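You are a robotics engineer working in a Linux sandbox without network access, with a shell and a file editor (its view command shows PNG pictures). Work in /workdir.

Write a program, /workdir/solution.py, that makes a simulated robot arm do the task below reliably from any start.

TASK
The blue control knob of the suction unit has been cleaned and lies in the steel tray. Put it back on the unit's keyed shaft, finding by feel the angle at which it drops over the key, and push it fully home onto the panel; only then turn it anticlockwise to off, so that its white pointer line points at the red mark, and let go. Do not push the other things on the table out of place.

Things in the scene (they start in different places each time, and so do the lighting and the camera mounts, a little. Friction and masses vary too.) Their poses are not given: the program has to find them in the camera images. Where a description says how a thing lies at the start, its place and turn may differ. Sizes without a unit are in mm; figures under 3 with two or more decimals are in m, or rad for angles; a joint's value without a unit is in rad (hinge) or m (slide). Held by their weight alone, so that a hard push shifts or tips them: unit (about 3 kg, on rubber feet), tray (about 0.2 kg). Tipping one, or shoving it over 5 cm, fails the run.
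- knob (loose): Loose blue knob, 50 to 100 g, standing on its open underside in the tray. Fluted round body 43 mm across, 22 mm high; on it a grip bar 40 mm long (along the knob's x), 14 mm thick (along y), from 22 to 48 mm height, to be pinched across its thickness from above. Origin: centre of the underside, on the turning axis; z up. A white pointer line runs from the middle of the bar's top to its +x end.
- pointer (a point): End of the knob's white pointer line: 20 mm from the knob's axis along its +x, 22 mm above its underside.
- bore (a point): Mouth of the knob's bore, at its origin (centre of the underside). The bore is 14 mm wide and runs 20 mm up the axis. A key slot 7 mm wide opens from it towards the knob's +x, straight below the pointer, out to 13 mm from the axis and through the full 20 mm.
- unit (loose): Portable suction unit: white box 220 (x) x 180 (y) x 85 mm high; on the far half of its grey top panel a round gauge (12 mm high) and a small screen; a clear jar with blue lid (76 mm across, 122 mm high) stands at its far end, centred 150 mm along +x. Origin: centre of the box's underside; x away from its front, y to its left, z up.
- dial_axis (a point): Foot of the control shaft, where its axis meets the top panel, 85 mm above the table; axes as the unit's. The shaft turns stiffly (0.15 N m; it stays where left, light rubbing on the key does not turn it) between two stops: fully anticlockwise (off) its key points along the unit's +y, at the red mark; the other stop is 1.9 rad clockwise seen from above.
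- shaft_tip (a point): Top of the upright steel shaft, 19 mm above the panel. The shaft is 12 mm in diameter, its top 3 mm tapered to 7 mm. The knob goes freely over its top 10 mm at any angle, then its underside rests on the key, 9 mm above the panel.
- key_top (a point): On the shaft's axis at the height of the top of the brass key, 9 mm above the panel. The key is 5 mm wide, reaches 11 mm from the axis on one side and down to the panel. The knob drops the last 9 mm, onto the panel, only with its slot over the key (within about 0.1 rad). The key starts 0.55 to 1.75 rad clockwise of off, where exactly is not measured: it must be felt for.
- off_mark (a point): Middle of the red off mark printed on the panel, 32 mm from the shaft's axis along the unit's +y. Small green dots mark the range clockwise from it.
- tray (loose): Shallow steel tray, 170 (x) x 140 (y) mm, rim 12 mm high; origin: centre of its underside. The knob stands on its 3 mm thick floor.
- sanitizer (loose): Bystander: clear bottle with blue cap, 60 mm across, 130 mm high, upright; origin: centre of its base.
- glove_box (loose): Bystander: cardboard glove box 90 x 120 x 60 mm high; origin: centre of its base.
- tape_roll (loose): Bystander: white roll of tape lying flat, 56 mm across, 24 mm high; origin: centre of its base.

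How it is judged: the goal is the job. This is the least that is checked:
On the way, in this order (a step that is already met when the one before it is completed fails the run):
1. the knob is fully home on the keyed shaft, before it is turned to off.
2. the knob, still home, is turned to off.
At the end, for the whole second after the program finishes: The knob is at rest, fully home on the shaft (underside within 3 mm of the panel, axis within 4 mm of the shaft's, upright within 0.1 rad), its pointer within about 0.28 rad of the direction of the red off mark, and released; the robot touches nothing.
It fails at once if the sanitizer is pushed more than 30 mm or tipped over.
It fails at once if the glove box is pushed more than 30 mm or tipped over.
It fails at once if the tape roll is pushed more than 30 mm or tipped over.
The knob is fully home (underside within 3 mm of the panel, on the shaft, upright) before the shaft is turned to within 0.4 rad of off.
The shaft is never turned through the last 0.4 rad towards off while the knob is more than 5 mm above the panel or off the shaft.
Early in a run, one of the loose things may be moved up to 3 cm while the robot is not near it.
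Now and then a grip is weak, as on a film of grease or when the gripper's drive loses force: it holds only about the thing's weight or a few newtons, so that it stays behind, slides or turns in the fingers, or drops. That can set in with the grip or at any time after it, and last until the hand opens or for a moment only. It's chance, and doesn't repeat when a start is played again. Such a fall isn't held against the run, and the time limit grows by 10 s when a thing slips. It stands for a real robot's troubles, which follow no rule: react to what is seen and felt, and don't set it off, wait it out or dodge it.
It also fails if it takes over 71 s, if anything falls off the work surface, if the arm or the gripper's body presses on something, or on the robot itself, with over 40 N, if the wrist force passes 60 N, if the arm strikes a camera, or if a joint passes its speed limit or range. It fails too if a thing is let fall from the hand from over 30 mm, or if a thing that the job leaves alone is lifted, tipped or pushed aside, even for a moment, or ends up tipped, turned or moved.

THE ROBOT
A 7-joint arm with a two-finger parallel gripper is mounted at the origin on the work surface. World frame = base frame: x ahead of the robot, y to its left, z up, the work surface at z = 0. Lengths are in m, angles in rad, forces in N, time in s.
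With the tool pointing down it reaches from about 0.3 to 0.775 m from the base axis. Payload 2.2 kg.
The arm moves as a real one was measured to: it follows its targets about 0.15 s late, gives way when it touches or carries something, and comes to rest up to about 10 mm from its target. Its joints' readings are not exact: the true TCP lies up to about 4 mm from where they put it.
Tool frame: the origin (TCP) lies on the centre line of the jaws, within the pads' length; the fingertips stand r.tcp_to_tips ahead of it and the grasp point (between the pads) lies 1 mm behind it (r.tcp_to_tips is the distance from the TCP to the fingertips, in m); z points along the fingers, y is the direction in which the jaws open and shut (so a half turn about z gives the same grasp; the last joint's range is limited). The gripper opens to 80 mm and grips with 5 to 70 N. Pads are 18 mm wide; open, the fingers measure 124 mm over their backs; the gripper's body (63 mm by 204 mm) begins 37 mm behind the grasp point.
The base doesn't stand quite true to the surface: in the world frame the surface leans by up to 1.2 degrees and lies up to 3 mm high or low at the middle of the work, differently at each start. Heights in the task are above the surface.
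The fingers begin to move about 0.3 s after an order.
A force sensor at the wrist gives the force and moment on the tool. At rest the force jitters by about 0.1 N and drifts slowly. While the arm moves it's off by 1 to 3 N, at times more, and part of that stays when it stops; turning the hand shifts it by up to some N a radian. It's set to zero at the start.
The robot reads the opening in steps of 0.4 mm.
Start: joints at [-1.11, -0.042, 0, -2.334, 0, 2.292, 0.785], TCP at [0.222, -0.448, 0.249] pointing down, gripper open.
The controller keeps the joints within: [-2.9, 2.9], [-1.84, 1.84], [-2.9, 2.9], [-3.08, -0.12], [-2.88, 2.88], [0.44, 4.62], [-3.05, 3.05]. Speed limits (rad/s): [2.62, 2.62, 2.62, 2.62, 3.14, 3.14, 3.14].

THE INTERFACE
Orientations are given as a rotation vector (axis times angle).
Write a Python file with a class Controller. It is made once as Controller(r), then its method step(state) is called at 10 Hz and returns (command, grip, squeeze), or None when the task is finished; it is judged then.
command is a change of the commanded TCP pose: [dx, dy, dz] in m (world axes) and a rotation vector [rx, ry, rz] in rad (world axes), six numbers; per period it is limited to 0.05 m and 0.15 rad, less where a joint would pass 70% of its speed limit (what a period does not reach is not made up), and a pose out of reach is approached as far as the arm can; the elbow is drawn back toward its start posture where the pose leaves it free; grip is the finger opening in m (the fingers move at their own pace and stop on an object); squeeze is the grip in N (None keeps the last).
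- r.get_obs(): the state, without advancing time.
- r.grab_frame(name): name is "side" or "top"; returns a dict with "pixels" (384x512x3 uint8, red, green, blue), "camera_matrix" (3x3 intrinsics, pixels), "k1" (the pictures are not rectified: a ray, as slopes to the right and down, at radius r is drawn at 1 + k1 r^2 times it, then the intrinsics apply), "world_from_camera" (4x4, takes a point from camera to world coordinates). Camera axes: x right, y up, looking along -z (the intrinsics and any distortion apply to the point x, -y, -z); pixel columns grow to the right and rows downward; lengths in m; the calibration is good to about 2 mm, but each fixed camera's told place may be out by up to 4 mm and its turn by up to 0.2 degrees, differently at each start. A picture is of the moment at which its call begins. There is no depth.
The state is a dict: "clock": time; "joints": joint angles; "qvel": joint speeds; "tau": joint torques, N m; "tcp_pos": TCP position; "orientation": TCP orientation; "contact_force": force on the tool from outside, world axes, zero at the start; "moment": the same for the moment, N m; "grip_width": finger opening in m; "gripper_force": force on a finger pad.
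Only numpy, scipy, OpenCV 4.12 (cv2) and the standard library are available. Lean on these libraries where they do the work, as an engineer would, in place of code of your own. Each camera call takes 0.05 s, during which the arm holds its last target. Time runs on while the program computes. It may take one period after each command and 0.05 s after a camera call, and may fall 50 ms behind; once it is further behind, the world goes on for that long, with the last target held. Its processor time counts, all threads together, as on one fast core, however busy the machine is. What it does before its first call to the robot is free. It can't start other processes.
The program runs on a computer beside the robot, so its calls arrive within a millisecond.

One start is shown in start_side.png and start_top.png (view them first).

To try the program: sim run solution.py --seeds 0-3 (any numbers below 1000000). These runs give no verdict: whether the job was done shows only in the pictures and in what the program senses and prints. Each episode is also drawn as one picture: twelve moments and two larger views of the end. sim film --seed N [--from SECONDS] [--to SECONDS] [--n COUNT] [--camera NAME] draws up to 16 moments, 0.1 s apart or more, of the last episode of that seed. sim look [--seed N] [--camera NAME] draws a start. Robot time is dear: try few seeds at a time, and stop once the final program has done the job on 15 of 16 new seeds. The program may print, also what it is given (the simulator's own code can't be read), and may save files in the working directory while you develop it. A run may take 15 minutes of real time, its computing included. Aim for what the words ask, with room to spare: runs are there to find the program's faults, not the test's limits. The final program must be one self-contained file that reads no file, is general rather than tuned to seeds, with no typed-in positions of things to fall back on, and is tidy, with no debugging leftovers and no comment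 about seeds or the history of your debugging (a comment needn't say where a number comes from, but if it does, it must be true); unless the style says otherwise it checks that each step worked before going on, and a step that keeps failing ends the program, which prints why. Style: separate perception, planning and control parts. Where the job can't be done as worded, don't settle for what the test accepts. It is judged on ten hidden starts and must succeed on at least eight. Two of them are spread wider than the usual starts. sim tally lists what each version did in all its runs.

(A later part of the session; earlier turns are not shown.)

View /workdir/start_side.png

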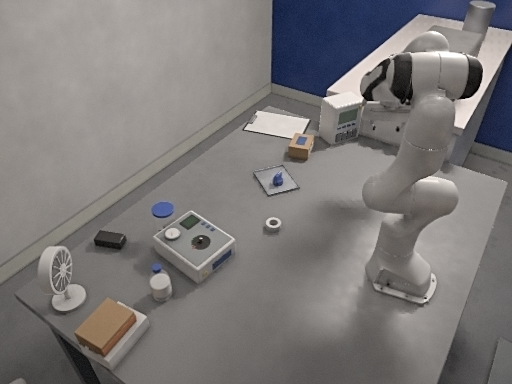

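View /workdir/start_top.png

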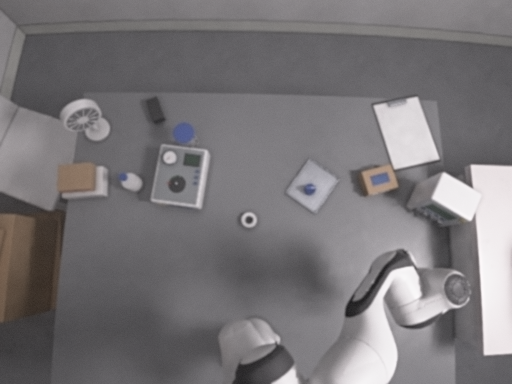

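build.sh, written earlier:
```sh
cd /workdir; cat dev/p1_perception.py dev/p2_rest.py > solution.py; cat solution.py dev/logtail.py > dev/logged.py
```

```bash
cd /workdir && cat dev/build.sh && wc -l solution.py && cat dev/p1_perception.py
```

```bash
cd /workdir && head -c 29000 dev/p2_rest.py
```

```bash
cd /workdir && tail -c +29001 dev/p2_rest.py; cat dev/logtail.py; sim tally
```

```text
cd /workdir; cat dev/p1_perception.py dev/p2_rest.py > solution.py; cat solution.py dev/logtail.py > dev/logged.py
1223 solution.py
"""Put the suction unit's knob back on its keyed shaft and turn it to off.

Perception fits drawn models of the panel and of the knob to the pictures.
Planning chooses grasps, angles and paths. Control steers the arm on its measured
pose and finds every height, the key and the off stop by feel.

Lengths are in m and angles in rad unless a comment says otherwise. The hand's frame is the
tool frame with z up and y reversed, so that it lines up with a knob held by its bar.
"""
from collections import deque
from dataclasses import dataclass, replace
from statistics import geometric_mean

import cv2
import numpy as np
from scipy.optimize import least_squares
from scipy.spatial.transform import Rotation
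from scipy.special import erf

cv2.setNumThreads(1)

BODY_RADIUS, BODY_HEIGHT = 0.021, 0.022
BAR_HALF_LENGTH, BAR_HALF_THICKNESS, KNOB_HEIGHT = 0.020, 0.007, 0.048
TRAY_FLOOR = 0.003
PANEL_HEIGHT, SHAFT_HEIGHT, KEY_HEIGHT = 0.085, 0.019, 0.009
UNIT_HALF = np.array([0.110, 0.090])
SHAFT_TO_CENTRE, SHAFT_TO_JAR = 0.035, 0.185      # along the unit's x
JAR_RADIUS, JAR_HEIGHT = 0.038, 0.122
BOTTLE_RADIUS, BOTTLE_HEIGHT = 0.030, 0.130
HAND_HALF = np.array([0.0315, 0.102])
TIPS_TO_HAND = 0.046
FLIP = np.diag([1.0, -1.0, -1.0])
UP = np.array([0.0, 0.0, 1.0])
WORST_MISFIT, WORST_HELD_MISFIT = 0.2, 0.3    # of fits that are still taken for the knob


class Setback(Exception):
    """A step did not work; the job is taken up again from a new look."""


def wrap(angle):
    return (angle + np.pi) % (2 * np.pi) - np.pi


def turn(yaw, pitch=0.0):
    """Axes turned about the vertical, then about their own y."""
    c, s, cp, sp = np.cos(yaw), np.sin(yaw), np.cos(pitch), np.sin(pitch)
    return np.array([[c * cp, -s, c * sp], [s * cp, c, s * sp], [-sp, 0.0, cp]])


def heading(vector):
    return np.arctan2(vector[1], vector[0])


def corners(half, bottom, top):
    return np.array([[x * half[0], y * half[1], z] for x in (-1, 1) for y in (-1, 1) for z in (bottom, top)])


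# =============================================================================
# Perception
# =============================================================================

@dataclass
class Unit:
    shaft: np.ndarray       # foot of the shaft
    yaw: float
    seen_at: dict           # the foot as each camera alone places it, at the panel's nominal height
    portraits: dict         # each camera's first view, with the foot and the turn in it

    @property
    def off(self):
        return self.yaw + np.pi / 2

    def point(self, x, y, z=0.0):
        """A point given from the foot of the shaft, in the unit's axes."""
        return self.shaft + turn(self.yaw) @ [x, y, z]

    def covers(self, point, margin=0.0):
        local = (point - self.point(SHAFT_TO_CENTRE, 0)) @ turn(self.yaw)
        return bool(np.all(abs(local[:2]) < UNIT_HALF + margin))

    def bias(self, name):
        """How far off the named camera places things at the panel's level."""
        return self.seen_at[name] - self.shaft

    def backdrop(self, view, pixels):
        """The colours of the bare panel at these pixels."""
        first, shaft, yaw = self.portraits[view.name]
        points = (view.on_plane(pixels, PANEL_HEIGHT) - self.seen_at[view.name]) @ turn(self.yaw - yaw) + shaft
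        return cv2.remap(first.image, np.float32(first.project(points)), None, cv2.INTER_LINEAR)


@dataclass
class Knob:
    position: np.ndarray    # centre of the underside
    yaw: float
    seen_at: dict           # the position as each camera alone places it
    misfit: float           # share of the picture's blueness that the model leaves unexplained


class View:
    """The mean of some frames of one camera, with its geometry and what the robot hides in it."""

    def __init__(self, name, frames):
        self.name = name
        self.image = np.mean([f["pixels"] for f in frames], axis=0, dtype=np.float32)
        self.matrix = np.asarray(frames[0]["camera_matrix"], float)
        self.k1 = float(frames[0]["k1"])
        pose = np.asarray(frames[0]["world_from_camera"], float)
        self.axes, self.origin = pose[:3, :3] @ FLIP, pose[:3, 3]
        self.behind_hand = np.zeros(self.image.shape[:2], np.uint8)
        self.behind_arm = self.behind_hand.copy()

    def project(self, points):
        local = (points - self.origin) @ self.axes
        slope = local[..., :2] / local[..., 2:]
        slope = slope * (1 + self.k1 * np.minimum((slope ** 2).sum(-1, keepdims=True), 2.0))
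        return slope * np.diag(self.matrix)[:2] + self.matrix[:2, 2]

    def rays(self, pixels):
        slope = drawn = (pixels - self.matrix[:2, 2]) / np.diag(self.matrix)[:2]
        for _ in range(5):
            slope = drawn / (1 + self.k1 * (slope ** 2).sum(-1, keepdims=True))
        rays = slope @ self.axes[:, :2].T + self.axes[:, 2]
        return rays / np.linalg.norm(rays, axis=-1, keepdims=True)

    def on_plane(self, pixels, height):
        rays = self.rays(pixels)
        return self.origin + rays * (height - self.origin[2]) / rays[..., 2:]

    def slide_to(self, point, height):
        """The point at this height that is drawn at the same pixel."""
        ray = point - self.origin
        return self.origin + ray * (height - self.origin[2]) / ray[2]

    def pixel_size(self, point):
        return -((self.origin - point) @ self.axes[:, 2]) / self.matrix[0, 0]

    def window(self, point, radius):
        """Slices of the picture that hold a ball around a point."""
        half = int(np.ceil(radius / self.pixel_size(point)))
        centre = np.round(self.project(point)).astype(int)[::-1]
        centre = np.clip(centre, 0, np.array(self.image.shape[:2]) - 1)
        return tuple(slice(max(c - half, 0), min(c + half + 1, n)) for c, n in zip(centre, self.image.shape))

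    def outline(self, points):
        """Mask of the convex hull of some points."""
        hull = cv2.convexHull(np.round(self.project(points)).astype(np.int32))
        return cv2.fillConvexPoly(np.zeros_like(self.behind_hand), hull, 1)

    def share_of(self, mask, point, radius):
        return mask[self.window(point, radius)].mean()

    def hand_outline(self, tips, axes):
        return self.outline(tips + corners((0.019, HAND_HALF[1]), TIPS_TO_HAND, 0.11) @ axes.T)

    def mark_robot(self, joints, tips, axes):
        fingers = self.outline(tips + corners((0.015, 0.04), -0.025, TIPS_TO_HAND) @ axes.T)
        self.behind_hand = self.hand_outline(tips, axes) | fingers
        self.behind_arm = self.behind_hand.copy()
        points = joint_points(joints) + [tips + 0.11 * axes[:, 2]]
        for a, b, radius in zip(points, points[1:], (0.09, 0.09, 0.09, 0.10, 0.075, 0.06)):
            ends = [tuple(int(c) for c in self.project(p)) for p in (a, b)]
            cv2.line(self.behind_arm, *ends, 1, int(2 * radius / min(self.pixel_size(a), self.pixel_size(b))))


def joint_points(joints):
    """Base, shoulder, both ends of the elbow and both ends of the wrist, from the arm's link table."""
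    links = ((0, 0.333, 0), (0, 0, -1), (0, 0.316, 1), (0.0825, 0, 1), (-0.0825, 0.384, -1), (0, 0, 1), (0.088, 0, 1))
    axes, points = np.eye(3), [np.zeros(3)]
    for angle, (length, offset, twist) in zip(joints, links):
        axes = axes @ Rotation.from_rotvec([twist * np.pi / 2, 0, 0]).as_matrix()
        if length or offset:
            points.append(points[-1] + axes @ [length, 0, offset])
        axes = axes @ turn(angle)
    return points


def triangulate(views, points, height=None):
    """The point nearest to the cameras' rays through the points, and by how much they miss it.

    With a height given, the point is drawn towards it.
    """
    rows, values = [], []
    for view, point in zip(views, points):
        ray = (point - view.origin) / np.linalg.norm(point - view.origin)
        rows.append(np.eye(3) - np.outer(ray, ray))
        values.append(rows[-1] @ point)
    if height is not None:
        rows.append([0.7 * UP])
        values.append([0.7 * height])
    rows, values = np.vstack(rows), np.concatenate(values)
    point = np.linalg.lstsq(rows, values, rcond=None)[0]
    return point, np.linalg.norm(rows @ point - values)


# ---- the unit ---------------------------------------------------------------

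def panel_regions(x, y, blur):
    """Shares of the panel's printed parts at points given from the shaft's axis; all in mm."""
    def band(t, half):
        return (erf((half - t) / blur) + erf((half + t) / blur)) / 2

    radius = np.hypot(x, y)
    disc = (1 + erf((31.1 - radius) / blur)) / 2
    screen = band(x - 96, 23.5) * band(y + 40, 30.5)
    glass = band(x - 96, 20.0) * band(y + 40, 27.0)
    buttons = band(y + 66.5, 7) * (band(x - 12, 5) + band(x - 34, 5) + band(x - 56, 5))
    mark = band(x, 3) * band(y - 32, 6)
    dots = band(radius - 31, 2.5) * band((np.arctan2(y, x) - 0.5) * 31, 26)
    return np.stack([disc, screen, glass, buttons, mark, dots], -1)


def search_panel(view, low, high, yaws):
    """Rough foot of the shaft and turn of the unit: the best match of the panel in an area."""
    step, half = 0.005, 29
    x, y = np.mgrid[low[0]:high[0]:step, low[1]:high[1]:step]
    grid = np.stack([x, y, np.full_like(x, PANEL_HEIGHT)], -1)
    pixels = view.project(grid).astype(np.float32)
    plan = np.log(cv2.remap(view.image[..., 0], pixels, None, cv2.INTER_LINEAR) + 20)
    free = 1 - np.float32(cv2.remap(view.behind_arm, pixels, None, cv2.INTER_NEAREST))
    plan = free * (plan - cv2.GaussianBlur(plan * free, (0, 0), 6) / (cv2.GaussianBlur(free, (0, 0), 6) + 1e-3))

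    x, y = np.mgrid[-half:half + 1, -half:half + 1] * step * 1000
    regions = panel_regions(x + 1000 * SHAFT_TO_CENTRE, y, 5.0)
    rim = (abs(x) < 112) & (abs(y) < 92) & ((abs(x) > 101) | (abs(y) > 81))
    gauge = np.hypot(x - 60, y - 44) < 24
    pattern = np.float32(0.6 * rim + 0.7 * gauge - regions[..., 0] - regions[..., 1])
    pattern -= cv2.GaussianBlur(pattern, (0, 0), 6)

    matches = []
    for yaw in yaws:
        turned = cv2.warpAffine(pattern, cv2.getRotationMatrix2D((half, half), np.degrees(yaw), 1.0), pattern.shape)
        _, score, _, (column, row) = cv2.minMaxLoc(cv2.matchTemplate(plan, turned, cv2.TM_CCOEFF_NORMED))
        matches.append((score, grid[row + half, column + half] - turn(yaw)[:, 0] * SHAFT_TO_CENTRE, yaw))
    return max(matches, key=lambda match: match[0])[1:]


def colour_residual(shares, colours):
    """What is left when each region of a model is given its best colour."""
    normal = shares.T @ shares + 1e-3 * np.eye(shares.shape[1])
    return (shares @ np.linalg.solve(normal, shares.T @ colours) - colours).ravel()


def fit_panel(view, shaft, yaw):
    """Foot of the shaft and turn of the unit in one view, or None if the panel is not seen well.

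    The whole panel gives the turn. The foot is then taken from the dial's disc alone, as the
    surface's lean and the raised screen shift the far parts in a slanting view.
    """
    window = view.window(shaft + turn(yaw)[:, 0] * SHAFT_TO_CENTRE, 0.14)
    ground = view.on_plane(np.stack(np.mgrid[window][::-1], -1).reshape(-1, 2), shaft[2])
    colours = view.image[window].reshape(-1, 3)
    free = view.behind_arm[window].ravel() == 0
    blur = 1000 * view.pixel_size(shaft) * (1.3 if view.name == "top" else 0.9)
    for whole in (True, True, False):
        x, y, _ = 1000 * ((ground - shaft) @ turn(yaw)).T
        use = (abs(x - 35) < 94) & (abs(y) < 75) if whole else np.hypot(x, y) < 44
        if not use.any() or free[use].mean() < (0.5 if whole else 0.75):
            return None
        use &= free
        shaft_and_gauge = (((0, 0, 0), 0.011, SHAFT_HEIGHT), ((0.095, 0.044, 0), 0.033, 0.012))
        for centre, radius, height in shaft_and_gauge:
            for level in (0, height / 2, height):
                drawn = view.slide_to(shaft + turn(yaw) @ centre + level * UP, shaft[2])
                use &= np.linalg.norm(ground - drawn, axis=1) > radius
        x, y, seen = x[use], y[use], colours[use]
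        shading = np.stack([np.ones_like(x), x, y] + ([x * x / 100, x * y / 100, y * y / 100] if whole else []), -1)

        def residual(p):
            local = np.stack([x - p[0], y - p[1]], -1) @ turn(whole * p[2] / 100)[:2, :2]
            return colour_residual(np.hstack([shading, panel_regions(*local.T, blur)]), seen)

        fit = least_squares(residual, np.zeros(3), loss="soft_l1", f_scale=6.0, x_scale=3.0,
                            xtol=1e-2, ftol=1e-3, max_nfev=12)
        shaft = shaft + turn(yaw) @ [fit.x[0] / 1000, fit.x[1] / 1000, 0]
        if whole:
            yaw = yaw + fit.x[2] / 100
            misfit = np.sum(fit.fun ** 2) / np.sum(colour_residual(shading, seen) ** 2)
    return (shaft, yaw) if misfit < 0.55 else None


def find_unit(views):
    """Look for the unit over the whole of the arm's reach."""
    rough = search_panel(views[0], (0.1, -0.7), (1.0, 0.7), np.arange(-np.pi, np.pi, 0.12))
    fits = [fit_panel(views[0], *rough)]
    if fits[0] is not None:
        fits.append(refit_panel(views[1], *fits[0]))
    if fits[-1] is None:
        raise Setback("the unit's panel was not found in the pictures")
    places = [fit[0] for fit in fits]
    shaft = triangulate(views, places, PANEL_HEIGHT)[0]
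    return Unit(np.append(shaft[:2], PANEL_HEIGHT), fits[0][1], {v.name: p for v, p in zip(views, places)},
                {v.name: (v, p, fits[0][1]) for v, p in zip(views, places)})


def refit_panel(view, shaft, yaw):
    centre = (shaft + turn(yaw)[:, 0] * SHAFT_TO_CENTRE)[:2]
    return fit_panel(view, *search_panel(view, centre - 0.2, centre + 0.2, yaw + np.linspace(-0.2, 0.2, 5)))


def follow_unit(views, unit):
    """The unit again, in case it was moved; None if no camera sees enough of it."""
    fits = {view.name: refit_panel(view, unit.seen_at[view.name], unit.yaw) for view in views}
    fits = {name: fit for name, fit in fits.items() if fit is not None}
    if not fits:
        return None
    shift = min((fit[0] - unit.seen_at[name] for name, fit in fits.items()), key=np.linalg.norm)
    if np.linalg.norm(shift) < 0.002:
        return unit
    seen_at = {name: fits[name][0] if name in fits else place + shift for name, place in unit.seen_at.items()}
    yaw = next(iter(fits.values()))[1]
    return replace(unit, shaft=unit.shaft + shift, yaw=yaw if abs(yaw - unit.yaw) > 0.04 else unit.yaw, seen_at=seen_at)


def behind_unit(view, unit, point):
    """Mask of the jar's lid, and of the box where it stands between the camera and a point."""
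    seen = replace(unit, shaft=unit.seen_at[view.name])
    ring = [(SHAFT_TO_JAR + 0.045 * np.cos(a), 0.045 * np.sin(a)) for a in np.arange(0, 2 * np.pi, 0.5)]
    lid = JAR_HEIGHT - PANEL_HEIGHT
    mask = view.outline(np.array([seen.point(x, y, z) for x, y in ring for z in (lid - 0.012, lid)]))
    if point[2] < PANEL_HEIGHT / 2:
        centre, axes = seen.point(SHAFT_TO_CENTRE, 0), turn(unit.yaw)
        camera, thing = (((p - centre) @ axes)[:2] for p in (view.origin, point))
        if not np.any((abs(thing) > UNIT_HALF) & (camera * np.sign(thing) > UNIT_HALF)):
            mask |= view.outline(centre + corners(UNIT_HALF + 0.003, -PANEL_HEIGHT, 0) @ axes.T)
    return mask


# ---- the knob ---------------------------------------------------------------

def blue_spots(view, hidden):
    """Centres and areas, in pixels, of the patches that are bluer than their surroundings."""
    red, green, blue = cv2.split(cv2.GaussianBlur(view.image, (0, 0), 0.7))
    blueness = cv2.morphologyEx((blue - (red + green) / 2) / (blue + 25), cv2.MORPH_TOPHAT, np.ones((27, 27), np.uint8))
    mask = np.uint8((blueness > 0.16) & (hidden == 0))
    mask = cv2.morphologyEx(mask, cv2.MORPH_CLOSE, np.ones((3, 3), np.uint8))
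    _, _, stats, centres = cv2.connectedComponentsWithStats(mask)
    return [(c, area) for c, area in zip(centres[1:], stats[1:, cv2.CC_STAT_AREA]) if 3 <= area < 600]


def hit_box(origin, rays, low, high):
    """Distance along each ray to a box (inf for a miss), and which axis's face it meets."""
    a, b = ((np.float32(side) - origin)[:, None] / rays for side in (low, high))
    near = np.minimum(a, b)
    distance = near.max(0)
    return np.where(distance < np.maximum(a, b).min(0), distance, np.inf), near == distance


def descend(residual, start, steps, rounds):
    """Gauss-Newton with difference steps wide enough for a model drawn in pixels."""
    p, steps = np.array(start, float), np.asarray(steps, float)
    r = residual(p)
    for _ in range(rounds):
        slopes = np.stack([(residual(p + d) - residual(p - d)) / 2 for d in np.diag(steps)], -1)
        move = np.clip(-np.linalg.lstsq(slopes, r, rcond=None)[0], -4, 4)
        trial = residual(p + move * steps)
        if trial @ trial >= r @ r:
            break
        p, r = p + move * steps, trial
        if abs(move).max() < 0.15:
            break
    return p


class KnobPatch:
    """The pixels around the knob in one view, to be compared with a drawing of it.

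    Brightness and blueness are compared apart, as the cameras blur colour more than brightness.
    Each face takes whatever shade fits best, so the lighting need not be known.
    """
    FINE = 3
    TO_CHANNELS = np.array([[0.12, 0.24, 0.04], [-0.5, -0.5, 1.0]], np.float32).T
    LINE_CONTRAST = (50.0, -30.0)
    LIKENESS = (0.7, 6.0)       # how strongly the faces are held to one common shade

    def __init__(self, view, position, hidden, unit, held=False):
        self.view, self.held = view, held
        window = view.window(position + BODY_HEIGHT * UP, 0.046)
        self.shape = hidden[window].shape
        rows, columns = (np.arange(s.start * self.FINE, s.stop * self.FINE) for s in window)
        pixels = (np.stack(np.meshgrid(columns, rows), -1).reshape(-1, 2) + 0.5) / self.FINE - 0.5
        self.rays = np.ascontiguousarray(view.rays(pixels).T, np.float32)
        self.weights = np.float32(hidden[window].ravel() == 0)
        self.channels = view.image[window].reshape(-1, 3) @ self.TO_CHANNELS * self.weights[:, None]
        v, u = np.mgrid[-1:1:self.shape[0] * 1j, -1:1:self.shape[1] * 1j].reshape(2, -1)
        self.ground = np.stack([np.ones_like(u), u, v], -1)
        if position[2] > PANEL_HEIGHT / 2:
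            bare = unit.backdrop(view, np.stack(np.mgrid[window][::-1], -1))
            self.ground = np.hstack([self.ground, bare.reshape(-1, 3) @ self.TO_CHANNELS / 30])
        self.contrasts = np.sum(colour_residual(self.ground * self.weights[:, None], self.channels).reshape(-1, 2) ** 2, 0) + 1e-6
        self.gains = np.array([min(1, np.sqrt(self.contrasts[1] / self.contrasts[0])), 1])  # glare and shadow must not rule
        self.blurs = (0.9, 1.6) if view.name == "top" else (0.3, 1.4)

    def draw(self, position, axes):
        """Each pixel's share of the knob, pads and fingers, of the pointer line, and of the single faces."""
        origin = np.float32((self.view.origin - position) @ axes)
        rays = np.float32(axes.T) @ self.rays
        flat = rays[0] ** 2 + rays[1] ** 2 + 1e-9
        closest = -(origin[0] * rays[0] + origin[1] * rays[1]) / flat
        miss = (origin[0] + closest * rays[0]) ** 2 + (origin[1] + closest * rays[1]) ** 2
        chord = np.sqrt(np.maximum(BODY_RADIUS ** 2 - miss, 0) / flat)
        ends = -origin[2] / rays[2], (BODY_HEIGHT - origin[2]) / rays[2]
        cap = np.minimum(*ends)
        body = np.maximum(closest - chord, cap)
        body[body >= np.minimum(closest + chord, np.maximum(*ends))] = np.inf
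        bar, face = hit_box(origin, rays, (-BAR_HALF_LENGTH, -BAR_HALF_THICKNESS, BODY_HEIGHT),
                            (BAR_HALF_LENGTH, BAR_HALF_THICKNESS, KNOB_HEIGHT))
        pads, fingers = (np.full_like(bar, np.inf) for _ in range(2))
        if self.held:
            for side in (-1, 1):
                for part, inner, outer, bottom, top in ((pads, 7, 12, 22, 42), (fingers, 12, 19, 23, 42),
                                                        (pads, 8, 17, 42, 68), (fingers, 17, 26, 42, 68)):
                    box = np.array([[-9, side * inner, bottom], [9, side * outer, top]]) / 1000
                    np.minimum(part, hit_box(origin, rays, *box)[0], out=part)
        nearest = np.minimum.reduce([bar, body, pads, fingers])
        anything = nearest < np.inf
        on_bar, on_body, on_pad, on_finger = (anything & (part == nearest) for part in (bar, body, pads, fingers))
        x, y, _ = origin[:, None] + rays * np.where(anything, nearest, 0)
        wall = on_body & (body > cap)
        lid = on_body & ~wall
        line = (abs(y) < 0.0016) & (x > 0)
        layers = [on_bar | on_body, on_pad, on_finger, on_bar & line, wall & line,
                  wall, wall * x / BODY_RADIUS, wall * y / BODY_RADIUS,
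                  lid & (y > 0), lid & (y <= 0), on_bar & face[0], on_bar & face[1]]
        fine = np.stack(layers, -1, dtype=np.float32).reshape(self.shape[0] * self.FINE, self.shape[1] * self.FINE, -1)
        return cv2.resize(fine, self.shape[::-1], interpolation=cv2.INTER_AREA)

    def compare(self, position, axes):
        drawing = self.draw(position, axes)
        residuals = []
        for seen, blur, contrast, likeness in zip(self.channels.T, self.blurs, self.LINE_CONTRAST, self.LIKENESS):
            shares = cv2.GaussianBlur(drawing, (0, 0), blur).reshape(len(seen), -1)
            rest = 1 - shares[:, :3].sum(1, keepdims=True)
            shares = np.hstack([shares, rest * self.ground]) * self.weights[:, None]
            restraint = np.r_[0.01, 0.1 * likeness, 0.1 * likeness, 0.55, 0.7, [likeness] * 7, [0.01] * self.ground.shape[1]]
            usual = np.zeros(len(restraint))
            usual[3] = contrast
            shades = np.linalg.solve(shares.T @ shares + np.diag(restraint ** 2), shares.T @ seen + restraint ** 2 * usual)
            residuals.append(np.r_[shares @ shades - seen, restraint * (shades - usual)])
        return (self.gains[:, None] * residuals).ravel()

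    def misfit(self, position, axes):
        return np.sum(self.compare(position, axes) ** 2) / (self.gains ** 2 @ self.contrasts)

    def colour_misfit(self, position, axes):
        """The misfit in blueness alone, which shadows hardly touch."""
        return np.sum(self.compare(position, axes).reshape(2, -1)[1] ** 2) / self.contrasts[1]

    def place(self, position, axes, rounds=2):
        """The best position at the given height."""
        xy = descend(lambda p: self.compare(np.append(p, position[2]), axes), position[:2], (0.001, 0.001), rounds)
        return np.append(xy, position[2])


def fit_upright(patches, places):
    """Fit a standing knob's place in each patch and its turn in all together."""
    def fit_at(yaw, places):
        places = [patch.place(p, turn(yaw), 1) for patch, p in zip(patches, places)]
        return geometric_mean(patch.misfit(p, turn(yaw)) for patch, p in zip(patches, places)), yaw, places

    def best_of(fits):
        return min(fits, key=lambda fit: fit[0])

    places = best_of([fit_at(yaw, fit_at(yaw, places)[2]) for yaw in np.arange(4) * np.pi / 4])[2]
    coarse = [fit_at(yaw, places) for yaw in np.arange(24) * np.pi / 12]
    first = best_of(coarse)
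    second = best_of([fit for fit in coarse if abs(wrap(fit[1] - first[1])) > 0.6])
    _, yaw, places = best_of([fit_at(yaw + step, places) for _, yaw, places in (first, second)
                              for step in np.linspace(-0.18, 0.18, 7)])
    misfit = max(patch.colour_misfit(p, turn(yaw)) for patch, p in zip(patches, places))
    views = [patch.view for patch in patches]
    position = triangulate(views, places, places[0][2])[0]
    return Knob(np.append(position[:2], places[0][2]), wrap(yaw), {v.name: p for v, p in zip(views, places)}, misfit)


def fit_held(view, expected, axes, unit):
    """Where the knob in the hand is seen, at the expected height, and the misfit there."""
    def patch_at(position):
        hand = view.hand_outline(position + BODY_HEIGHT * axes[:, 2], axes)
        return KnobPatch(view, position, hand, unit, held=True)

    patch = patch_at(expected)
    facing = turn(heading(view.origin - expected))
    trials = [expected + facing @ [a, b, 0] for a in np.arange(-0.018, 0.019, 0.006) for b in (-0.008, 0, 0.008)]
    position = patch.place(min(trials, key=lambda p: patch.misfit(p, axes)), axes, 2)
    patch = patch_at(position)
    position = patch.place(position, axes, 3)
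    return position, patch.colour_misfit(position, axes)


def spots_at(view, hidden, level):
    """Places at this level where a knob would account for a blue patch."""
    places = [(view.on_plane(centre, level + 0.02) - 0.02 * UP, area) for centre, area in blue_spots(view, hidden)]
    return [p for p, area in places if 400e-6 < area * view.pixel_size(p) ** 2 < 4000e-6]


def nearest(places, point, reach):
    places = [p for p in places if np.linalg.norm(p - point) < reach]
    return min(places, key=lambda p: np.linalg.norm(p - point), default=None)


def knob_candidates(views, unit):
    """Patches and places of the blue things at the table's level or on the panel, best stereo match first."""
    top, side = views
    candidates = []
    for level in (TRAY_FLOOR, PANEL_HEIGHT):
        for place in spots_at(top, top.behind_arm, level):
            if unit.covers(place, 0.01) != (level == PANEL_HEIGHT) or not 0.25 < np.hypot(*place[:2]) < 0.85:
                continue
            hidden = [view.behind_arm | behind_unit(view, unit, place) for view in views]
            expected = place - unit.bias("top") + unit.bias("side")
            places, miss = [place], 0.02
            if side.share_of(hidden[1], expected + BODY_HEIGHT * UP, 0.025) < 0.4:
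                partner = nearest(spots_at(side, hidden[1], level), expected, 0.027)
                places.append(expected if partner is None else partner)
                miss = np.inf if partner is None else np.linalg.norm(partner - expected)
            candidates.append((miss, [KnobPatch(*sight, unit) for sight in zip(views, places, hidden)], places))
    return [candidate[1:] for candidate in sorted(candidates, key=lambda candidate: candidate[0])]


def find_knob(views, unit):
    """Look for the knob anywhere within the arm's reach."""
    for patches, places in knob_candidates(views, unit):
        knob = fit_upright(patches, places)
        if knob.misfit < WORST_MISFIT:
            return knob
    raise Setback("no standing knob was found in the pictures")


def follow_knob(side, knob, unit):
    """The knob again, near where it was and within a quarter turn, by the side camera alone; or None."""
    before = knob.seen_at.get("side", knob.position + unit.bias("side"))
    hidden = side.behind_hand | behind_unit(side, unit, knob.position)
    place = nearest(spots_at(side, hidden, before[2]), before, 0.05)
    if place is None or side.share_of(hidden, place + BODY_HEIGHT * UP, 0.025) > 0.4:
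        return None
    patch = KnobPatch(side, place, hidden, unit)
    fit = fit_upright([patch], [place])
    seen = fit.seen_at["side"]
    best = patch.misfit(seen, turn(fit.yaw))
    for start in (seen, before):        # one view alone can mislead, so an equally good unchanged knob is preferred
        unturned = patch.place(start, turn(knob.yaw), 3)
        if patch.misfit(unturned, turn(knob.yaw)) < 1.2 * best:
            fit = Knob(unturned, knob.yaw, {"side": unturned}, patch.colour_misfit(unturned, turn(knob.yaw)))
    if fit.misfit > WORST_MISFIT:
        return None
    return replace(fit, position=knob.position + fit.seen_at["side"] - before,
                   yaw=knob.yaw + wrap(2 * (fit.yaw - knob.yaw)) / 2)


def find_bottle(views, unit):
    """Place of the sanitizer, the one bystander as tall as the hand's body, from its cap; or None."""
    level = BOTTLE_HEIGHT - 0.008
    caps = [[view.on_plane(centre, level) - unit.bias(view.name)
             for centre, area in blue_spots(view, view.behind_arm | behind_unit(view, unit, UP)) if area < 150]
            for view in views]
    pairs = [(np.linalg.norm(a - b), a) for a in caps[0] for b in caps[1] if not unit.covers(a, 0.02)]
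    gap, cap = min(pairs, key=lambda pair: pair[0], default=(np.inf, None))
    return cap if gap < 0.03 else None
```

```text


# =============================================================================
# Planning
# =============================================================================

PERIOD = 0.1
CARRY_HEIGHT = 0.140        # of the knob's underside: above the shaft, the gauge and the jar
HOVER = 0.095               # of the hand above its grasp, so that the side camera sees the knob under it
SIGHTING_TURN = 1.1         # between the two sights of the held knob
LIGHT_LOAD = 3.5            # N on the key while the slot is felt for
KEY_PLAY = 0.3              # turn of the seated knob, either way, before it bears hard on the key
WRIST_MIDDLE, WRIST_REACH = np.pi / 4, 2.92


@dataclass
class Grasp:
    yaw: float
    by_bar: bool


def reachable_yaw(position, yaw):
    """The yaw, up to whole turns, or the nearest that the last joint allows above this place."""
    middle = heading(position) + WRIST_MIDDLE
    return middle + np.clip(wrap(yaw - middle), -WRIST_REACH, WRIST_REACH)


def tall_things(unit, bottle):
    """Points round everything that the hand's body could meet when it picks from the table."""
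    steps = np.linspace(-1, 1, 15)
    edges = [(a, b) for t in steps for a, b in ((t, -1), (t, 1), (-1, t), (1, t))]
    points = [unit.point(SHAFT_TO_CENTRE + a * UNIT_HALF[0], b * UNIT_HALF[1]) for a, b in edges]
    for centre, radius in ((unit.point(SHAFT_TO_JAR, 0), JAR_RADIUS), (bottle, BOTTLE_RADIUS)):
        if centre is not None:
            points += [centre + radius * turn(np.pi * t)[:, 0] for t in steps]
    return np.array(points)


def hand_clearance(position, yaw, obstacles):
    outside = abs(((obstacles - position) @ turn(yaw))[:, :2]) - HAND_HALF
    return np.min(np.linalg.norm(np.maximum(outside, 0), axis=1) + np.minimum(outside.max(1), 0))


def plan_grasp(knob, unit, bottle):
    """Pinch the bar; if the hand has no room for that, take the round body wherever it has."""
    yaw = reachable_yaw(knob.position, knob.yaw)
    obstacles = tall_things(unit, bottle)
    if knob.position[2] > PANEL_HEIGHT / 2 or hand_clearance(knob.position, yaw, obstacles) > 0.010:
        return Grasp(yaw, True)
    yaws = heading(knob.position) + WRIST_MIDDLE + np.linspace(-np.pi / 2, np.pi / 2, 25)
    rooms = [hand_clearance(knob.position, y, obstacles) for y in yaws]
    if max(rooms) < 0.005:
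        raise Setback("there is no room for the hand round the knob")
    return Grasp(yaws[np.argmax(rooms)], False)


def turning_height(position, unit, bottle):
    """Just clear of the tray's rim if the hand can swing there, so that a knob that slips does not topple."""
    room = np.linalg.norm((tall_things(unit, bottle) - position)[:, :2], axis=1).min()
    return position[2] + 0.015 if room > np.linalg.norm(HAND_HALF) + 0.025 else CARRY_HEIGHT


def resting_place(unit):
    """A bare part of the panel beside the shaft."""
    return unit.point(-0.034, 0.042)


def entry_yaw(unit, camera):
    """A yaw outside the key's range, at which the side camera looks under the hand."""
    return unit.off + np.clip(wrap(heading(camera - unit.shaft) - 0.7 - unit.off), -0.1, 0.6)


def sighting_yaw(position, unit, camera):
    """The yaw for the first sight of the held knob, as far as the last joint allows above this place."""
    return min(entry_yaw(unit, camera) + SIGHTING_TURN, heading(position) + WRIST_MIDDLE + WRIST_REACH)


def sweep_legs(off):
    """End yaws and speeds of the search for the key.

    It runs clockwise first, so that a key caught late is pushed away from off, and its way
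    back ends before the shaft could come within 0.4 rad of off.
    """
    return [(off - 2.05, 0.4), (off - 0.6, 0.3)]


def path(start, end, speed):
    """Poses (x, y, z, yaw), one for each period, from start to end with eased ends."""
    change = end - start
    wrist = change[3] - (heading(end) - heading(start))
    cruise = max(np.linalg.norm(change[:3]) / speed, abs(change[3]) / 1.35, abs(wrist) / 1.6, 0.1)
    ramp = min(0.6, 0.15 + 0.6 * cruise)
    times = np.arange(PERIOD / 2, max(cruise, ramp) + ramp, PERIOD)
    progress = np.cumsum(np.minimum(np.minimum(times, times[::-1]), ramp))
    return start + np.outer(progress / progress[-1], change)


def solve_offsets(sightings):
    """Split what the camera sees of the held knob into the camera's bias and the knob's offset along its bar.

    A sighting is (place seen less place expected, axes of the hand).
    """
    rows = np.vstack([np.c_[np.eye(2), axes[:2, 0]] for _, axes in sightings] + [[0, 0, 0.15]])
    values = np.concatenate([gap[:2] for gap, _ in sightings] + [[0]])
    solution = np.linalg.lstsq(rows, values, rcond=None)[0]
    return np.append(solution[:2], 0), solution[2], np.linalg.norm(rows @ solution - values)


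# =============================================================================
# Control
# =============================================================================

class Arm:
    """Steers the point where a held knob's underside is, and corrects for the arm's friction and sag.

    The motions are generators that yield once for each period.
    """
    ALL = np.array([1, 1, 1, 1, 1, 1])
    ALL_BUT_HEIGHT = np.array([1, 1, 0, 1, 1, 1])
    ANGLES = np.array([0, 0, 0, 1, 1, 1])
    NOTHING = np.zeros(6)

    def __init__(self, state, tcp_to_tips):
        self.tool = np.array([0, 0, -tcp_to_tips - BODY_HEIGHT])
        self.yaw, self.position = 0.0, None
        self.sense(state)
        self.goal = self.pose
        self.earlier_goals = deque([self.pose] * 3, maxlen=3)
        self.sent = (state["tcp_pos"].copy(), self.axes)
        self.trim = np.zeros(6)
        self.corrected = self.ALL
        self.opening, self.squeeze = 0.05, 50.0
        self.free_force, self.free_moment = np.zeros(3), 0.0    # what the sensor reads with the hand free

    def sense(self, state):
        self.state = state
        self.axes = Rotation.from_rotvec(state["orientation"]).as_matrix() @ FLIP
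        position = state["tcp_pos"] + self.axes @ self.tool
        self.sinking = 0.0 if self.position is None else self.position[2] - position[2]
        self.position = position
        self.yaw += wrap(heading(self.axes[:, 0]) - self.yaw)

    @property
    def pose(self):
        return np.append(self.position, self.yaw)

    @property
    def load(self):
        """Force with which the hand presses down, in N."""
        return self.state["contact_force"][2] - self.free_force[2]

    @property
    def twist(self):
        """Moment with which the hand turns anticlockwise, in N m."""
        return self.free_moment - self.state["moment"][2]

    @property
    def width(self):
        return self.state["grip_width"]

    def command(self):
        """The change of the commanded pose for this period."""
        due = (self.earlier_goals[0] + self.earlier_goals[1]) / 2
        error = np.r_[np.clip(due[:3] - self.position, -0.005, 0.005),
                      Rotation.from_matrix(turn(due[3]) @ self.axes.T).as_rotvec()]
        speed = np.linalg.norm(self.goal[:3] - due[:3]) / (2.5 * PERIOD)
        self.trim += self.corrected * error * np.repeat([0.3, 0.15], 3) / (1 + (speed / 0.12) ** 2)
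        self.trim[:3] = np.clip(self.trim[:3], -0.025, 0.025)
        self.earlier_goals.append(self.goal.copy())

        target = self.goal[:3] + self.trim[:3] - turn(self.goal[3]) @ self.tool
        axes = Rotation.from_rotvec(self.trim[3:]).as_matrix() @ turn(self.goal[3])
        shift, spin = target - self.sent[0], Rotation.from_matrix(axes @ self.sent[1].T).as_rotvec()
        shift *= min(1, 0.049 / (np.linalg.norm(shift) + 1e-9))
        spin *= min(1, 0.148 / (np.linalg.norm(spin) + 1e-9))
        self.sent = (self.sent[0] + shift, Rotation.from_rotvec(spin).as_matrix() @ self.sent[1])
        return np.r_[shift, spin], self.opening, self.squeeze

    def set_goal(self, goal):
        """Change the goal at once, with no lag to be made up."""
        self.goal = np.array(goal, float)
        self.earlier_goals.extend([self.goal.copy()] * 3)

    def set_offset(self, along_bar):
        """Steer a point this far along the hand's x from the jaws' centre line."""
        change = np.array([along_bar - self.tool[0], 0, 0])
        self.tool += change
        self.position = self.position + self.axes @ change
        self.set_goal(self.goal + np.append(turn(self.goal[3]) @ change, 0))

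    def relax(self):
        """Stop pressing and twisting."""
        self.set_goal(self.pose)
        self.trim[2] = 0.0
        self.corrected = self.NOTHING

    def wait(self, seconds):
        for _ in range(round(seconds / PERIOD)):
            yield

    def move(self, position, yaw=None, speed=0.4):
        self.corrected = self.ALL
        for self.goal in path(self.goal, np.append(position, self.goal[3] if yaw is None else yaw), speed):
            yield

    def rise_to(self, height, speed=0.25):
        yield from self.move(np.append(self.goal[:2], height), speed=speed)

    def settle(self, within=0.003, seconds=1.5):
        for count in range(round(seconds / PERIOD)):
            error = self.goal - self.pose
            if count >= 2 and np.linalg.norm(error[:3]) < within and abs(error[3]) < 0.04:
                return
            yield
        if np.linalg.norm(self.goal[:3] - self.position) > 0.015:
            raise Setback("the arm does not reach its goal")

    def lower(self, lowest, speed=0.02, aim_height=None):
        """Go straight down until something is felt; returns whether anything was.

        Just above aim_height it waits a little to be on line, and below that it gives way sideways.
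        """
        forces = deque([self.state["contact_force"]], maxlen=9)
        patience, self.free_moment = 10, self.state["moment"][2]
        while self.position[2] > lowest:
            self.free_force = np.median(forces, axis=0)
            if self.load > 4 and self.sinking < speed * PERIOD / 2:
                self.corrected = self.NOTHING
                return True
            if self.load < 1.5 or self.sinking > speed * PERIOD / 2:
                forces.append(self.state["contact_force"])
            above = np.inf if aim_height is None else self.position[2] - aim_height
            self.corrected = self.ALL_BUT_HEIGHT if self.load < 2.5 and above > 0 else self.ANGLES
            if patience and 0.002 < above < 0.008 and np.linalg.norm((self.goal - self.pose)[:2]) > 0.0015:
                patience -= 1
            else:
                self.goal[2] -= speed * PERIOD
            if self.goal[2] < self.position[2] - 0.035:
                raise Setback("the arm does not go down")
            yield
        return False

    def lean(self, force):
        """One period's step towards pressing down with this force, free of sideways force."""
        self.goal[2] += np.clip(0.0003 * (self.load - force), -0.002, 0.002)
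        self.goal[:2] += np.clip(0.00008 * (self.state["contact_force"] - self.free_force)[:2], -0.001, 0.001)

    def press(self, force, seconds=2.0):
        """Press down until the force is reached and the hand is still."""
        still = 0
        for _ in range(round(seconds / PERIOD)):
            self.lean(force)
            yield
            still = still + 1 if abs(self.sinking) < 0.0002 and self.load > 0.75 * force else 0
            if still == 3:
                return


class Controller:
    """The job, step by step. Each step checks its result and raises Setback if it failed."""
    ATTEMPTS = 5
    LATEST_SECOND_TURN = 52.0       # s; later there is no time to take the knob and turn it again

    def __init__(self, robot):
        self.robot = robot
        self.arm = self.lookout = None
        self.unit = self.knob = self.bottle = self.camera = None
        self.panel = self.shaft = None      # the panel's height and the shaft's foot as the arm measures them
        self.resting_gap = None             # of the knob on top of the key
        self.sinking_trim = None            # the arm's correction while it goes down at the panel
        self.held_width = None              # finger opening while the knob is held
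        self.in_hand = 0.0                  # yaw of the held knob from the hand's
        self.carrying = self.on_shaft = False
        self.steps = self.job()

    def step(self, state):
        if self.arm is None:
            self.arm = Arm(state, self.robot.tcp_to_tips)
            self.lookout = self.arm.pose
        self.arm.sense(state)
        try:
            fault = self.grip_fault()
            if fault:
                self.steps.throw(Setback(fault))
            else:
                next(self.steps)
        except StopIteration:
            return None
        return self.arm.command()

    def grip_fault(self):
        if self.held_width is None or abs(self.arm.width - self.held_width) < 0.003:
            return None
        lost = self.arm.width < self.held_width
        self.held_width = None
        return "the knob slipped out of the fingers" if lost else "the knob turned in the fingers"

    def job(self):
        for attempt in range(self.ATTEMPTS):
            try:
                if attempt:
                    yield from self.recover()
                else:
                    self.survey()
                yield from self.pick()
                if not self.on_shaft:
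                    yield from self.lift()
                    yield from self.touch_panel()
                    yield from self.aim()
                    yield from self.enter()
                yield from self.seat_and_turn()
                yield from self.let_go()
                doubt = self.doubt_about_result()
                if doubt and self.arm.state["clock"] < self.LATEST_SECOND_TURN:
                    raise Setback(doubt)
                print(f"The knob was felt home and at off, but {doubt}." if doubt else "Done: the knob is home and at off.")
                return
            except Setback as setback:
                self.held_width = None
                print(f"At {self.arm.state['clock']:.1f} s: {setback}.")
        print(f"Giving up after {self.ATTEMPTS} attempts.")

    def recover(self):
        """Put down what is left in the hand, get clear and find the knob again."""
        arm = self.arm
        in_doubt = self.knob is None or arm.opening > 0
        if arm.opening == 0:
            if self.on_shaft:
                self.knob = self.knob_at(self.shaft, arm.yaw)
            elif self.carrying and arm.width > 0.010:
                arm.relax()
                yield from self.set_down()
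            elif self.carrying and not in_doubt:
                self.knob = replace(self.knob, yaw=arm.yaw + self.in_hand)
            yield from self.let_go()
        self.knob = None if in_doubt else follow_knob(self.look("side"), self.knob, self.unit)
        if self.knob is None:
            arm.relax()
            arm.opening = 0.05
            yield from arm.rise_to(self.lookout[2])
            yield from arm.move(self.lookout[:3], np.clip(arm.yaw, *(self.lookout[3] + np.array([-1.8, 2.8]))))
            yield from arm.wait(0.3)
            self.survey()

    # ---- looking ------------------------------------------------------------

    def look(self, name):
        """A view from one camera; the arm's state is brought up to the moment of it."""
        arm = self.arm
        arm.sense(self.robot.get_obs())
        view = View(name, [self.robot.grab_frame(name) for _ in range(2)])
        view.mark_robot(arm.state["joints"], arm.position + BODY_HEIGHT * arm.axes[:, 2], arm.axes)
        return view

    def survey(self):
        """Find everything, with the arm out of the cameras' way."""
        views = [self.look("top"), self.look("side")]
        self.camera = views[1].origin
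        self.note_unit(self.unit and follow_unit(views, self.unit) or find_unit(views))
        self.bottle = find_bottle(views, self.unit)
        self.knob = find_knob(views, self.unit)

    def watch_unit(self, side):
        self.note_unit(follow_unit([self.look("top"), side], self.unit) or self.unit)

    def note_unit(self, unit):
        if unit is not self.unit:
            self.unit, self.shaft = unit, None

    def knob_at(self, position, yaw):
        """A knob taken to stand at this place on the panel."""
        bias = self.unit.bias("side") if self.shaft is None else self.unit.seen_at["side"] - self.shaft
        seen = np.append((position + bias)[:2], PANEL_HEIGHT)
        return Knob(np.append(position[:2], PANEL_HEIGHT), yaw, {"side": seen}, 0.0)

    def miss_of_shaft(self, knob):
        """How far from the shaft the knob is seen."""
        name, seen = next(iter(knob.seen_at.items()))
        return np.linalg.norm(seen - self.unit.seen_at[name])

    def doubt_about_result(self):
        knob = follow_knob(self.look("side"), self.knob, self.unit)
        if knob is None or self.miss_of_shaft(knob) > 0.007:
            return "it is not seen home on the shaft"
        if abs(wrap(knob.yaw - self.unit.off)) > 0.2:
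            return "its pointer is not seen at the red mark"
        return None

    # ---- taking and leaving -------------------------------------------------

    def hover(self):
        """Go above the knob and look again, as things may have been moved. Returns the grasp."""
        arm = self.arm
        for _ in range(3):
            knob = self.knob
            self.on_shaft = self.shaft is not None and self.miss_of_shaft(knob) < 0.017
            place = np.append(self.shaft[:2], PANEL_HEIGHT) if self.on_shaft else knob.position
            grasp = plan_grasp(knob, self.unit, self.bottle)
            if np.linalg.norm((place - arm.position)[:2]) > 0.06:
                height = max(CARRY_HEIGHT, place[2] + HOVER)
                if arm.goal[2] < height:
                    yield from arm.rise_to(height)
                yield from arm.move(np.append(place[:2], height), grasp.yaw)
            yield from arm.move(place + HOVER * UP, grasp.yaw, 0.25)
            if self.on_shaft:
                return grasp
            yield from arm.wait(0.2)
            side = self.look("side")
            if place[2] < PANEL_HEIGHT / 2:
                self.watch_unit(side)
            seen = follow_knob(side, knob, self.unit)
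            if seen is not None and np.linalg.norm(seen.position - knob.position) > 0.006:
                self.knob = seen
            elif plan_grasp(knob, self.unit, self.bottle) == grasp:
                return grasp
        raise Setback("the knob is not seen to stay in one place")

    def pick(self):
        """Pinch the bar with the fingertips down on the knob's body, so that it cannot slide up."""
        arm = self.arm
        arm.opening = 0.05
        grasp = yield from self.hover()
        if not grasp.by_bar:
            yield from self.move_to_panel()
            yield from self.hover()
        level = self.knob.position[2]
        yield from arm.rise_to(level + 0.016 + self.on_shaft * KEY_HEIGHT, 0.15)
        yield from arm.settle(0.004, 0.6)
        arm.opening = 0.027
        yield from arm.wait(0.4)
        if not (yield from arm.lower(level - 0.018)):
            raise Setback("the fingertips did not meet the knob's body")
        yield from self.close(0.011, 0.017)

    def close(self, least, most):
        """Shut the fingers; they must stop between these openings."""
        arm = self.arm
        arm.opening = 0.0
        yield from arm.wait(0.5)
        for _ in range(10):
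            before = arm.width
            yield
            if abs(arm.width - before) < 0.0005 and arm.width < most:
                break
        if not least < arm.width < most:
            raise Setback(f"the fingers closed to {1000 * arm.width:.0f} mm, so the knob is not held as planned")
        self.held_width = arm.width

    def move_to_panel(self):
        """Take the knob by its round body and stand it on the panel, where the hand has room."""
        arm = self.arm
        arm.opening = 0.065
        yield from arm.rise_to(self.knob.position[2] + 0.005, 0.12)
        yield from arm.settle(0.004, 0.6)
        if not (yield from arm.lower(self.knob.position[2] - BODY_HEIGHT - 0.018)):
            raise Setback("the fingertips did not meet the floor beside the knob")
        arm.relax()
        yield from arm.rise_to(arm.position[2] + 0.003)
        yield from self.close(0.034, 0.047)
        self.carrying, self.in_hand = True, self.knob.yaw - arm.yaw
        yield from self.set_down()
        yield from self.let_go()

    def set_down(self):
        """Stand the held knob on the panel, with the fingers opening across the way to the shaft."""
        arm = self.arm
        place = resting_place(self.unit)
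        yield from arm.rise_to(CARRY_HEIGHT)
        yield from arm.move(np.append(place[:2], CARRY_HEIGHT), self.unit.off + 0.7, 0.3)
        if not (yield from arm.lower(PANEL_HEIGHT - 0.04, 0.03)):
            raise Setback("the knob did not meet the panel")
        self.knob = self.knob_at(arm.position, arm.yaw + self.in_hand)

    def let_go(self):
        arm = self.arm
        arm.relax()
        self.held_width, self.carrying = None, False
        arm.opening = np.clip(arm.width + 0.022, 0.05, 0.08)
        yield from arm.wait(0.7)
        arm.set_offset(0.0)
        yield from arm.rise_to(min(arm.position[2], PANEL_HEIGHT + 0.01) + HOVER)
        yield from arm.wait(0.3)

    def lift(self):
        """Lift the knob and turn it for the panel, with a last look at the unit before the arm hides it."""
        arm = self.arm
        self.carrying, self.in_hand = True, 0.0
        arm.relax()
        if self.knob.position[2] < PANEL_HEIGHT / 2:
            yield from arm.rise_to(turning_height(arm.position, self.unit, self.bottle), 0.15)
            yield from arm.move(arm.goal[:3], sighting_yaw(arm.position, self.unit, self.camera))
            self.watch_unit(self.look("side"))
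        yield from arm.rise_to(CARRY_HEIGHT)

    # ---- at the panel -------------------------------------------------------

    def touch_panel(self):
        """Carry the knob to the unit and touch it on the panel beside the shaft, to learn the panel's height."""
        arm = self.arm
        place = resting_place(self.unit)
        yaw = sighting_yaw(place, self.unit, self.camera)
        yield from arm.move(np.append(place[:2], CARRY_HEIGHT), yaw, 0.3)
        self.knob = self.knob_at(place, yaw)
        yield from arm.move(place + 0.025 * UP)
        if not (yield from arm.lower(PANEL_HEIGHT - 0.02)):
            raise Setback("the knob did not meet the panel")
        self.sinking_trim = arm.trim.copy()
        yield from arm.press(8)
        self.panel = arm.position[2]

    @property
    def gap(self):
        """Height of the knob's underside above the panel."""
        return self.arm.position[2] - self.panel

    def sight(self, bias):
        """How far from where the arm puts it the side camera sees the held knob, and the hand's axes."""
        arm = self.arm
        view = self.look("side")
        expected = np.append(arm.position[:2], PANEL_HEIGHT + self.gap)
        seen, misfit = fit_held(view, expected + bias, arm.axes, self.unit)
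        if misfit > WORST_HELD_MISFIT:
            raise Setback("the knob is not seen to sit right in the fingers")
        return seen - expected, arm.axes

    def aim(self):
        """Bring the knob above the shaft, seeing both with one camera so that its errors cancel.

        Two sights at different yaws also tell where along its bar the knob is held.
        """
        arm, dial = self.arm, self.unit.seen_at["side"]
        height = self.panel + SHAFT_HEIGHT + 0.016
        arm.relax()
        yield from arm.rise_to(height, 0.15)
        yield from arm.wait(0.4)
        first = self.sight(self.unit.bias("side"))
        yield from arm.move(np.append((dial - first[0])[:2], height), entry_yaw(self.unit, self.camera))
        yield from arm.wait(0.4)
        bias, along_bar, disagreement = solve_offsets([first, self.sight(first[0])])
        if disagreement > 0.005 or abs(along_bar) > 0.014:
            raise Setback("the knob moved in the fingers")
        arm.set_offset(along_bar)
        self.shaft = np.append((dial - bias)[:2], self.panel)
        self.knob = self.knob_at(self.shaft, arm.yaw)
        yield from arm.move(np.append(self.shaft[:2], height))

    def enter(self):
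        """Lower the knob over the shaft until it rests on the key."""
        arm = self.arm
        arm.trim = self.sinking_trim.copy()
        yield from arm.lower(self.panel - 0.004, 0.012, self.panel + SHAFT_HEIGHT)
        if self.gap > KEY_HEIGHT + 0.003:
            yield from arm.press(6)
        if self.gap > KEY_HEIGHT + 0.003:
            yield from self.feel_for_shaft()
        if not 0.003 < self.gap < KEY_HEIGHT + 0.003:
            self.knob = None
            raise Setback("the knob did not go over the shaft")
        self.carrying, self.on_shaft = False, True
        self.shaft[:2] = arm.position[:2]

    def feel_for_shaft(self):
        """Slide the knob over the shaft's tip in a widening spiral until it sinks."""
        arm = self.arm
        centre, level = arm.goal[:2].copy(), self.gap
        start = heading(self.camera[:2] - centre) - 1.0
        arm.corrected = arm.ALL_BUT_HEIGHT
        for angle in np.arange(0, 4 * np.pi, 0.22):
            if self.gap < level - 0.0012:
                break
            arm.lean(4)
            arm.goal[:2] = centre + (0.0035 + 0.004 * angle / (2 * np.pi)) * turn(start + angle)[:2, 0]
            yield
        arm.corrected = arm.NOTHING
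        arm.goal[:2] = arm.position[:2]
        yield from arm.press(5, 3.0)

    def seat_and_turn(self):
        for _ in range(2):
            yield from self.find_key()
            yield from self.push_home()
            if (yield from self.turn_off()):
                return
            print("No stop was felt at off, so the key is not in its slot.")
            yield from self.turn_back(self.unit.off - 1.1)
            yield from self.hop(self.unit.off - 0.4)
        raise Setback("the knob does not seat truly on the key")

    def find_key(self):
        """Turn the knob under a light load until it drops freely over the key.

        Under a heavy load the key can jam into the knob beside the slot, so it is never forced.
        """
        arm = self.arm
        self.resting_gap = max(self.gap, KEY_HEIGHT)
        dropped = self.resting_gap - KEY_HEIGHT + 0.002
        for _ in range(5):
            arm.lean(LIGHT_LOAD / 2)
            yield
        rubbing = arm.twist
        for end, speed in sweep_legs(self.unit.off):
            direction = np.sign(end - arm.goal[3])
            while (end - arm.goal[3]) * direction > 0:
                if self.gap < dropped:
                    arm.goal[3] = arm.yaw
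                    return
                rubbing += 0.03 * (arm.twist - rubbing)
                if (arm.twist - rubbing) * direction > 0.1:
                    yield from self.hop(arm.yaw + 0.15 * direction)
                bearing = np.clip(1.5 * arm.load / LIGHT_LOAD - 0.3, 0.15, 1)
                arm.goal[3] += direction * speed * bearing * PERIOD
                arm.lean(LIGHT_LOAD)
                yield
        self.knob = None
        raise Setback("the knob did not drop over the key")

    def hop(self, yaw):
        """Lift the knob off the key, still on the shaft, and set it down at another yaw."""
        arm = self.arm
        arm.goal[3] = arm.yaw + 0.08 * np.clip(-arm.twist / 0.15, -1, 1)
        for _ in range(30):
            if self.gap > self.resting_gap - 0.001 and arm.load < 0.5:
                break
            arm.lean(-12)
            yield
        else:
            raise Setback("the knob is stuck on the key")
        arm.relax()
        yield from arm.move(np.append(arm.position[:2], self.panel + self.resting_gap + 0.003), yaw)
        arm.trim = self.sinking_trim.copy()
        yield from arm.lower(self.panel + 0.002, 0.012, np.inf)

    def push_home(self):
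        """Press until the knob is at the panel's level, or has come down by the key's height."""
        yield from self.arm.press(14)
        if self.gap > min(self.resting_gap - KEY_HEIGHT + 0.0015, 0.0035):
            raise Setback("the knob does not go down onto the panel")
        self.panel = self.arm.position[2]

    def turn_off(self):
        """Turn anticlockwise to the stop, then back through the key's play to the mark; False if no stop is felt."""
        arm, off = self.arm, self.unit.off
        while arm.twist < 0.3 or arm.yaw < off + KEY_PLAY / 2:
            if arm.twist > 0.6:
                raise Setback("the knob stuck before off")
            if self.gap > 0.002:
                raise Setback("the knob rose from the panel")
            if arm.yaw > off + 2 * KEY_PLAY:
                return False
            arm.goal[3] += PERIOD * np.clip(2 * (off + KEY_PLAY - arm.goal[3]), 0.2, 0.8)
            arm.lean(6)
```

```text
   yield
        yield from self.turn_back(off)
        self.knob = self.knob_at(self.shaft, off)
        return True

    def turn_back(self, yaw):
        arm = self.arm
        while arm.goal[3] > yaw:
            arm.goal[3] = max(arm.goal[3] - 0.6 * PERIOD, yaw)
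            arm.lean(4)
            yield
        yield from arm.wait(0.5)


import pickle, time, sys
_C = Controller
def _tag(g):
    n=[]
    while g is not None and hasattr(g,'gi_code'):
        n.append(g.gi_code.co_name); g=g.gi_yieldfrom
    return n
class Controller(_C):
    def __init__(s,r):
        super().__init__(r); s.log=[]; s.views=[]; s.fn=f'/workdir/data/run{time.time_ns()}.pkl'; s.last=''
    def look(s,name):
        v=super().look(name)
        s.views.append(dict(name=name,image=(v.image*2).astype(np.uint16),matrix=v.matrix,k1=v.k1,axes=v.axes,origin=v.origin,state=s.arm.state,fn=sys._getframe(1).f_code.co_name,tool=s.arm.tool.copy()))
        return v
    def save(s):
        pickle.dump((s.log,s.views,s.shaft),open(s.fn,'wb'))
    def step(s,st):
        out=super().step(st)
        a=s.arm;t=_tag(s.steps)
        t=[x for x in t if x!='seat_and_turn'];top=t[1] if len(t)>1 else 'end'
        if top!=s.last:
            x=''
            if s.shaft is not None and s.panel: x=f' gap {s.gap*1e3:.1f} dxy {((a.position-s.shaft)[:2]*1e3).round(1)}'
            if s.unit is not None: x+=f' yaw-off {a.yaw-s.unit.off:.2f}'
            print(f"{st['clock']:.1f} {top}{x}");s.last=top
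        s.log.append(dict(st,cmd=a.goal[:3].copy(),foot=a.position.copy(),trim=a.trim.copy(),yaw=a.goal[3],myaw=a.yaw,tag=t[-1] if t else '',top=top))
        if out is None or (st['clock']>66 and len(s.log)%20==0): s.save()
        if out is None: print(s.fn[-12:])
        return out
def _wrap(name,fmt):
    f=globals()[name]
    def g(*a,**k):
        o=f(*a,**k);print('   ',name,fmt(o,*a));return o
    globals()[name]=g
_k=lambda o,*a: o and f'{o.position.round(4)} yaw {o.yaw:.2f} misfit {o.misfit:.2f} {list(o.seen_at)}'
_wrap('find_knob',_k);_wrap('follow_knob',_k)
_wrap('find_unit',lambda o,*a:f'{o.shaft.round(4)} {o.yaw:.2f}')
_wrap('follow_unit',lambda o,v,u:o and ((o.shaft-u.shaft)*1e3).round(1))
_wrap('fit_held',lambda o,v,e,*a:f'{((o[0]-e)*1e3).round(1)} {o[1]:.2f}')
_wrap('solve_offsets',lambda o,*a:f'{(o[0]*1e3).round(1)} along {o[1]*1e3:.1f} res {o[2]*1e3:.1f}')
versions 1-2: 14 runs
version 3, dev/exp1.py: 1 runs, on seeds 0; peak wrist force 16 N, highest fall 0 mm, largest shift of a thing to be left alone 0 mm
version 4, dev/logged.py: 2 runs, on seeds 0-1; peak wrist force 18 N, highest fall 0 mm, largest shift of a thing to be left alone 0 mm
version 5, dev/logged.py: 5 runs, on seeds 2-6; peak wrist force 26 N, highest fall 0 mm, largest shift of a thing to be left alone 0 mm
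version 6, dev/logged.py: 3 runs, on seeds 4-6; peak wrist force 18 N, highest fall 0 mm, largest shift of a thing to be left alone 0 mm
version 7, dev/logged.py: 8 runs, on seeds 7-14; peak wrist force 18 N, highest fall 0 mm, largest shift of a thing to be left alone 0 mm
version 8, dev/x_drop.py: 3 runs, on seeds 15-17; peak wrist force 14 N, highest fall 108 mm, largest shift of a thing to be left alone 0 mm
version 9, dev/x_body.py: 1 runs, on seeds 18; peak wrist force 3 N, highest fall 0 mm, largest shift of a thing to be left alone 0 mm
version 10, dev/x_heavy.py: 2 runs, on seeds 5-6; peak wrist force 18 N, highest fall 0 mm, largest shift of a thing to be left alone 0 mm
version 11, dev/x_body.py: 2 runs, on seeds 18-19; peak wrist force 18 N, highest fall 0 mm, largest shift of a thing to be left alone 2 mm
version 12, dev/x_heavy.py: 1 runs, on seeds 6; peak wrist force 17 N, highest fall 0 mm, largest shift of a thing to be left alone 0 mm
version 13, dev/x_heavy.py: 2 runs, on seeds 5-6; peak wrist force 18 N, highest fall 0 mm, largest shift of a thing to be left alone 0 mm
version 14, dev/x_heavy.py: 2 runs, on seeds 5-6; peak wrist force 19 N, highest fall 0 mm, largest shift of a thing to be left alone 0 mm
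The program as it stands hasn't run.
```

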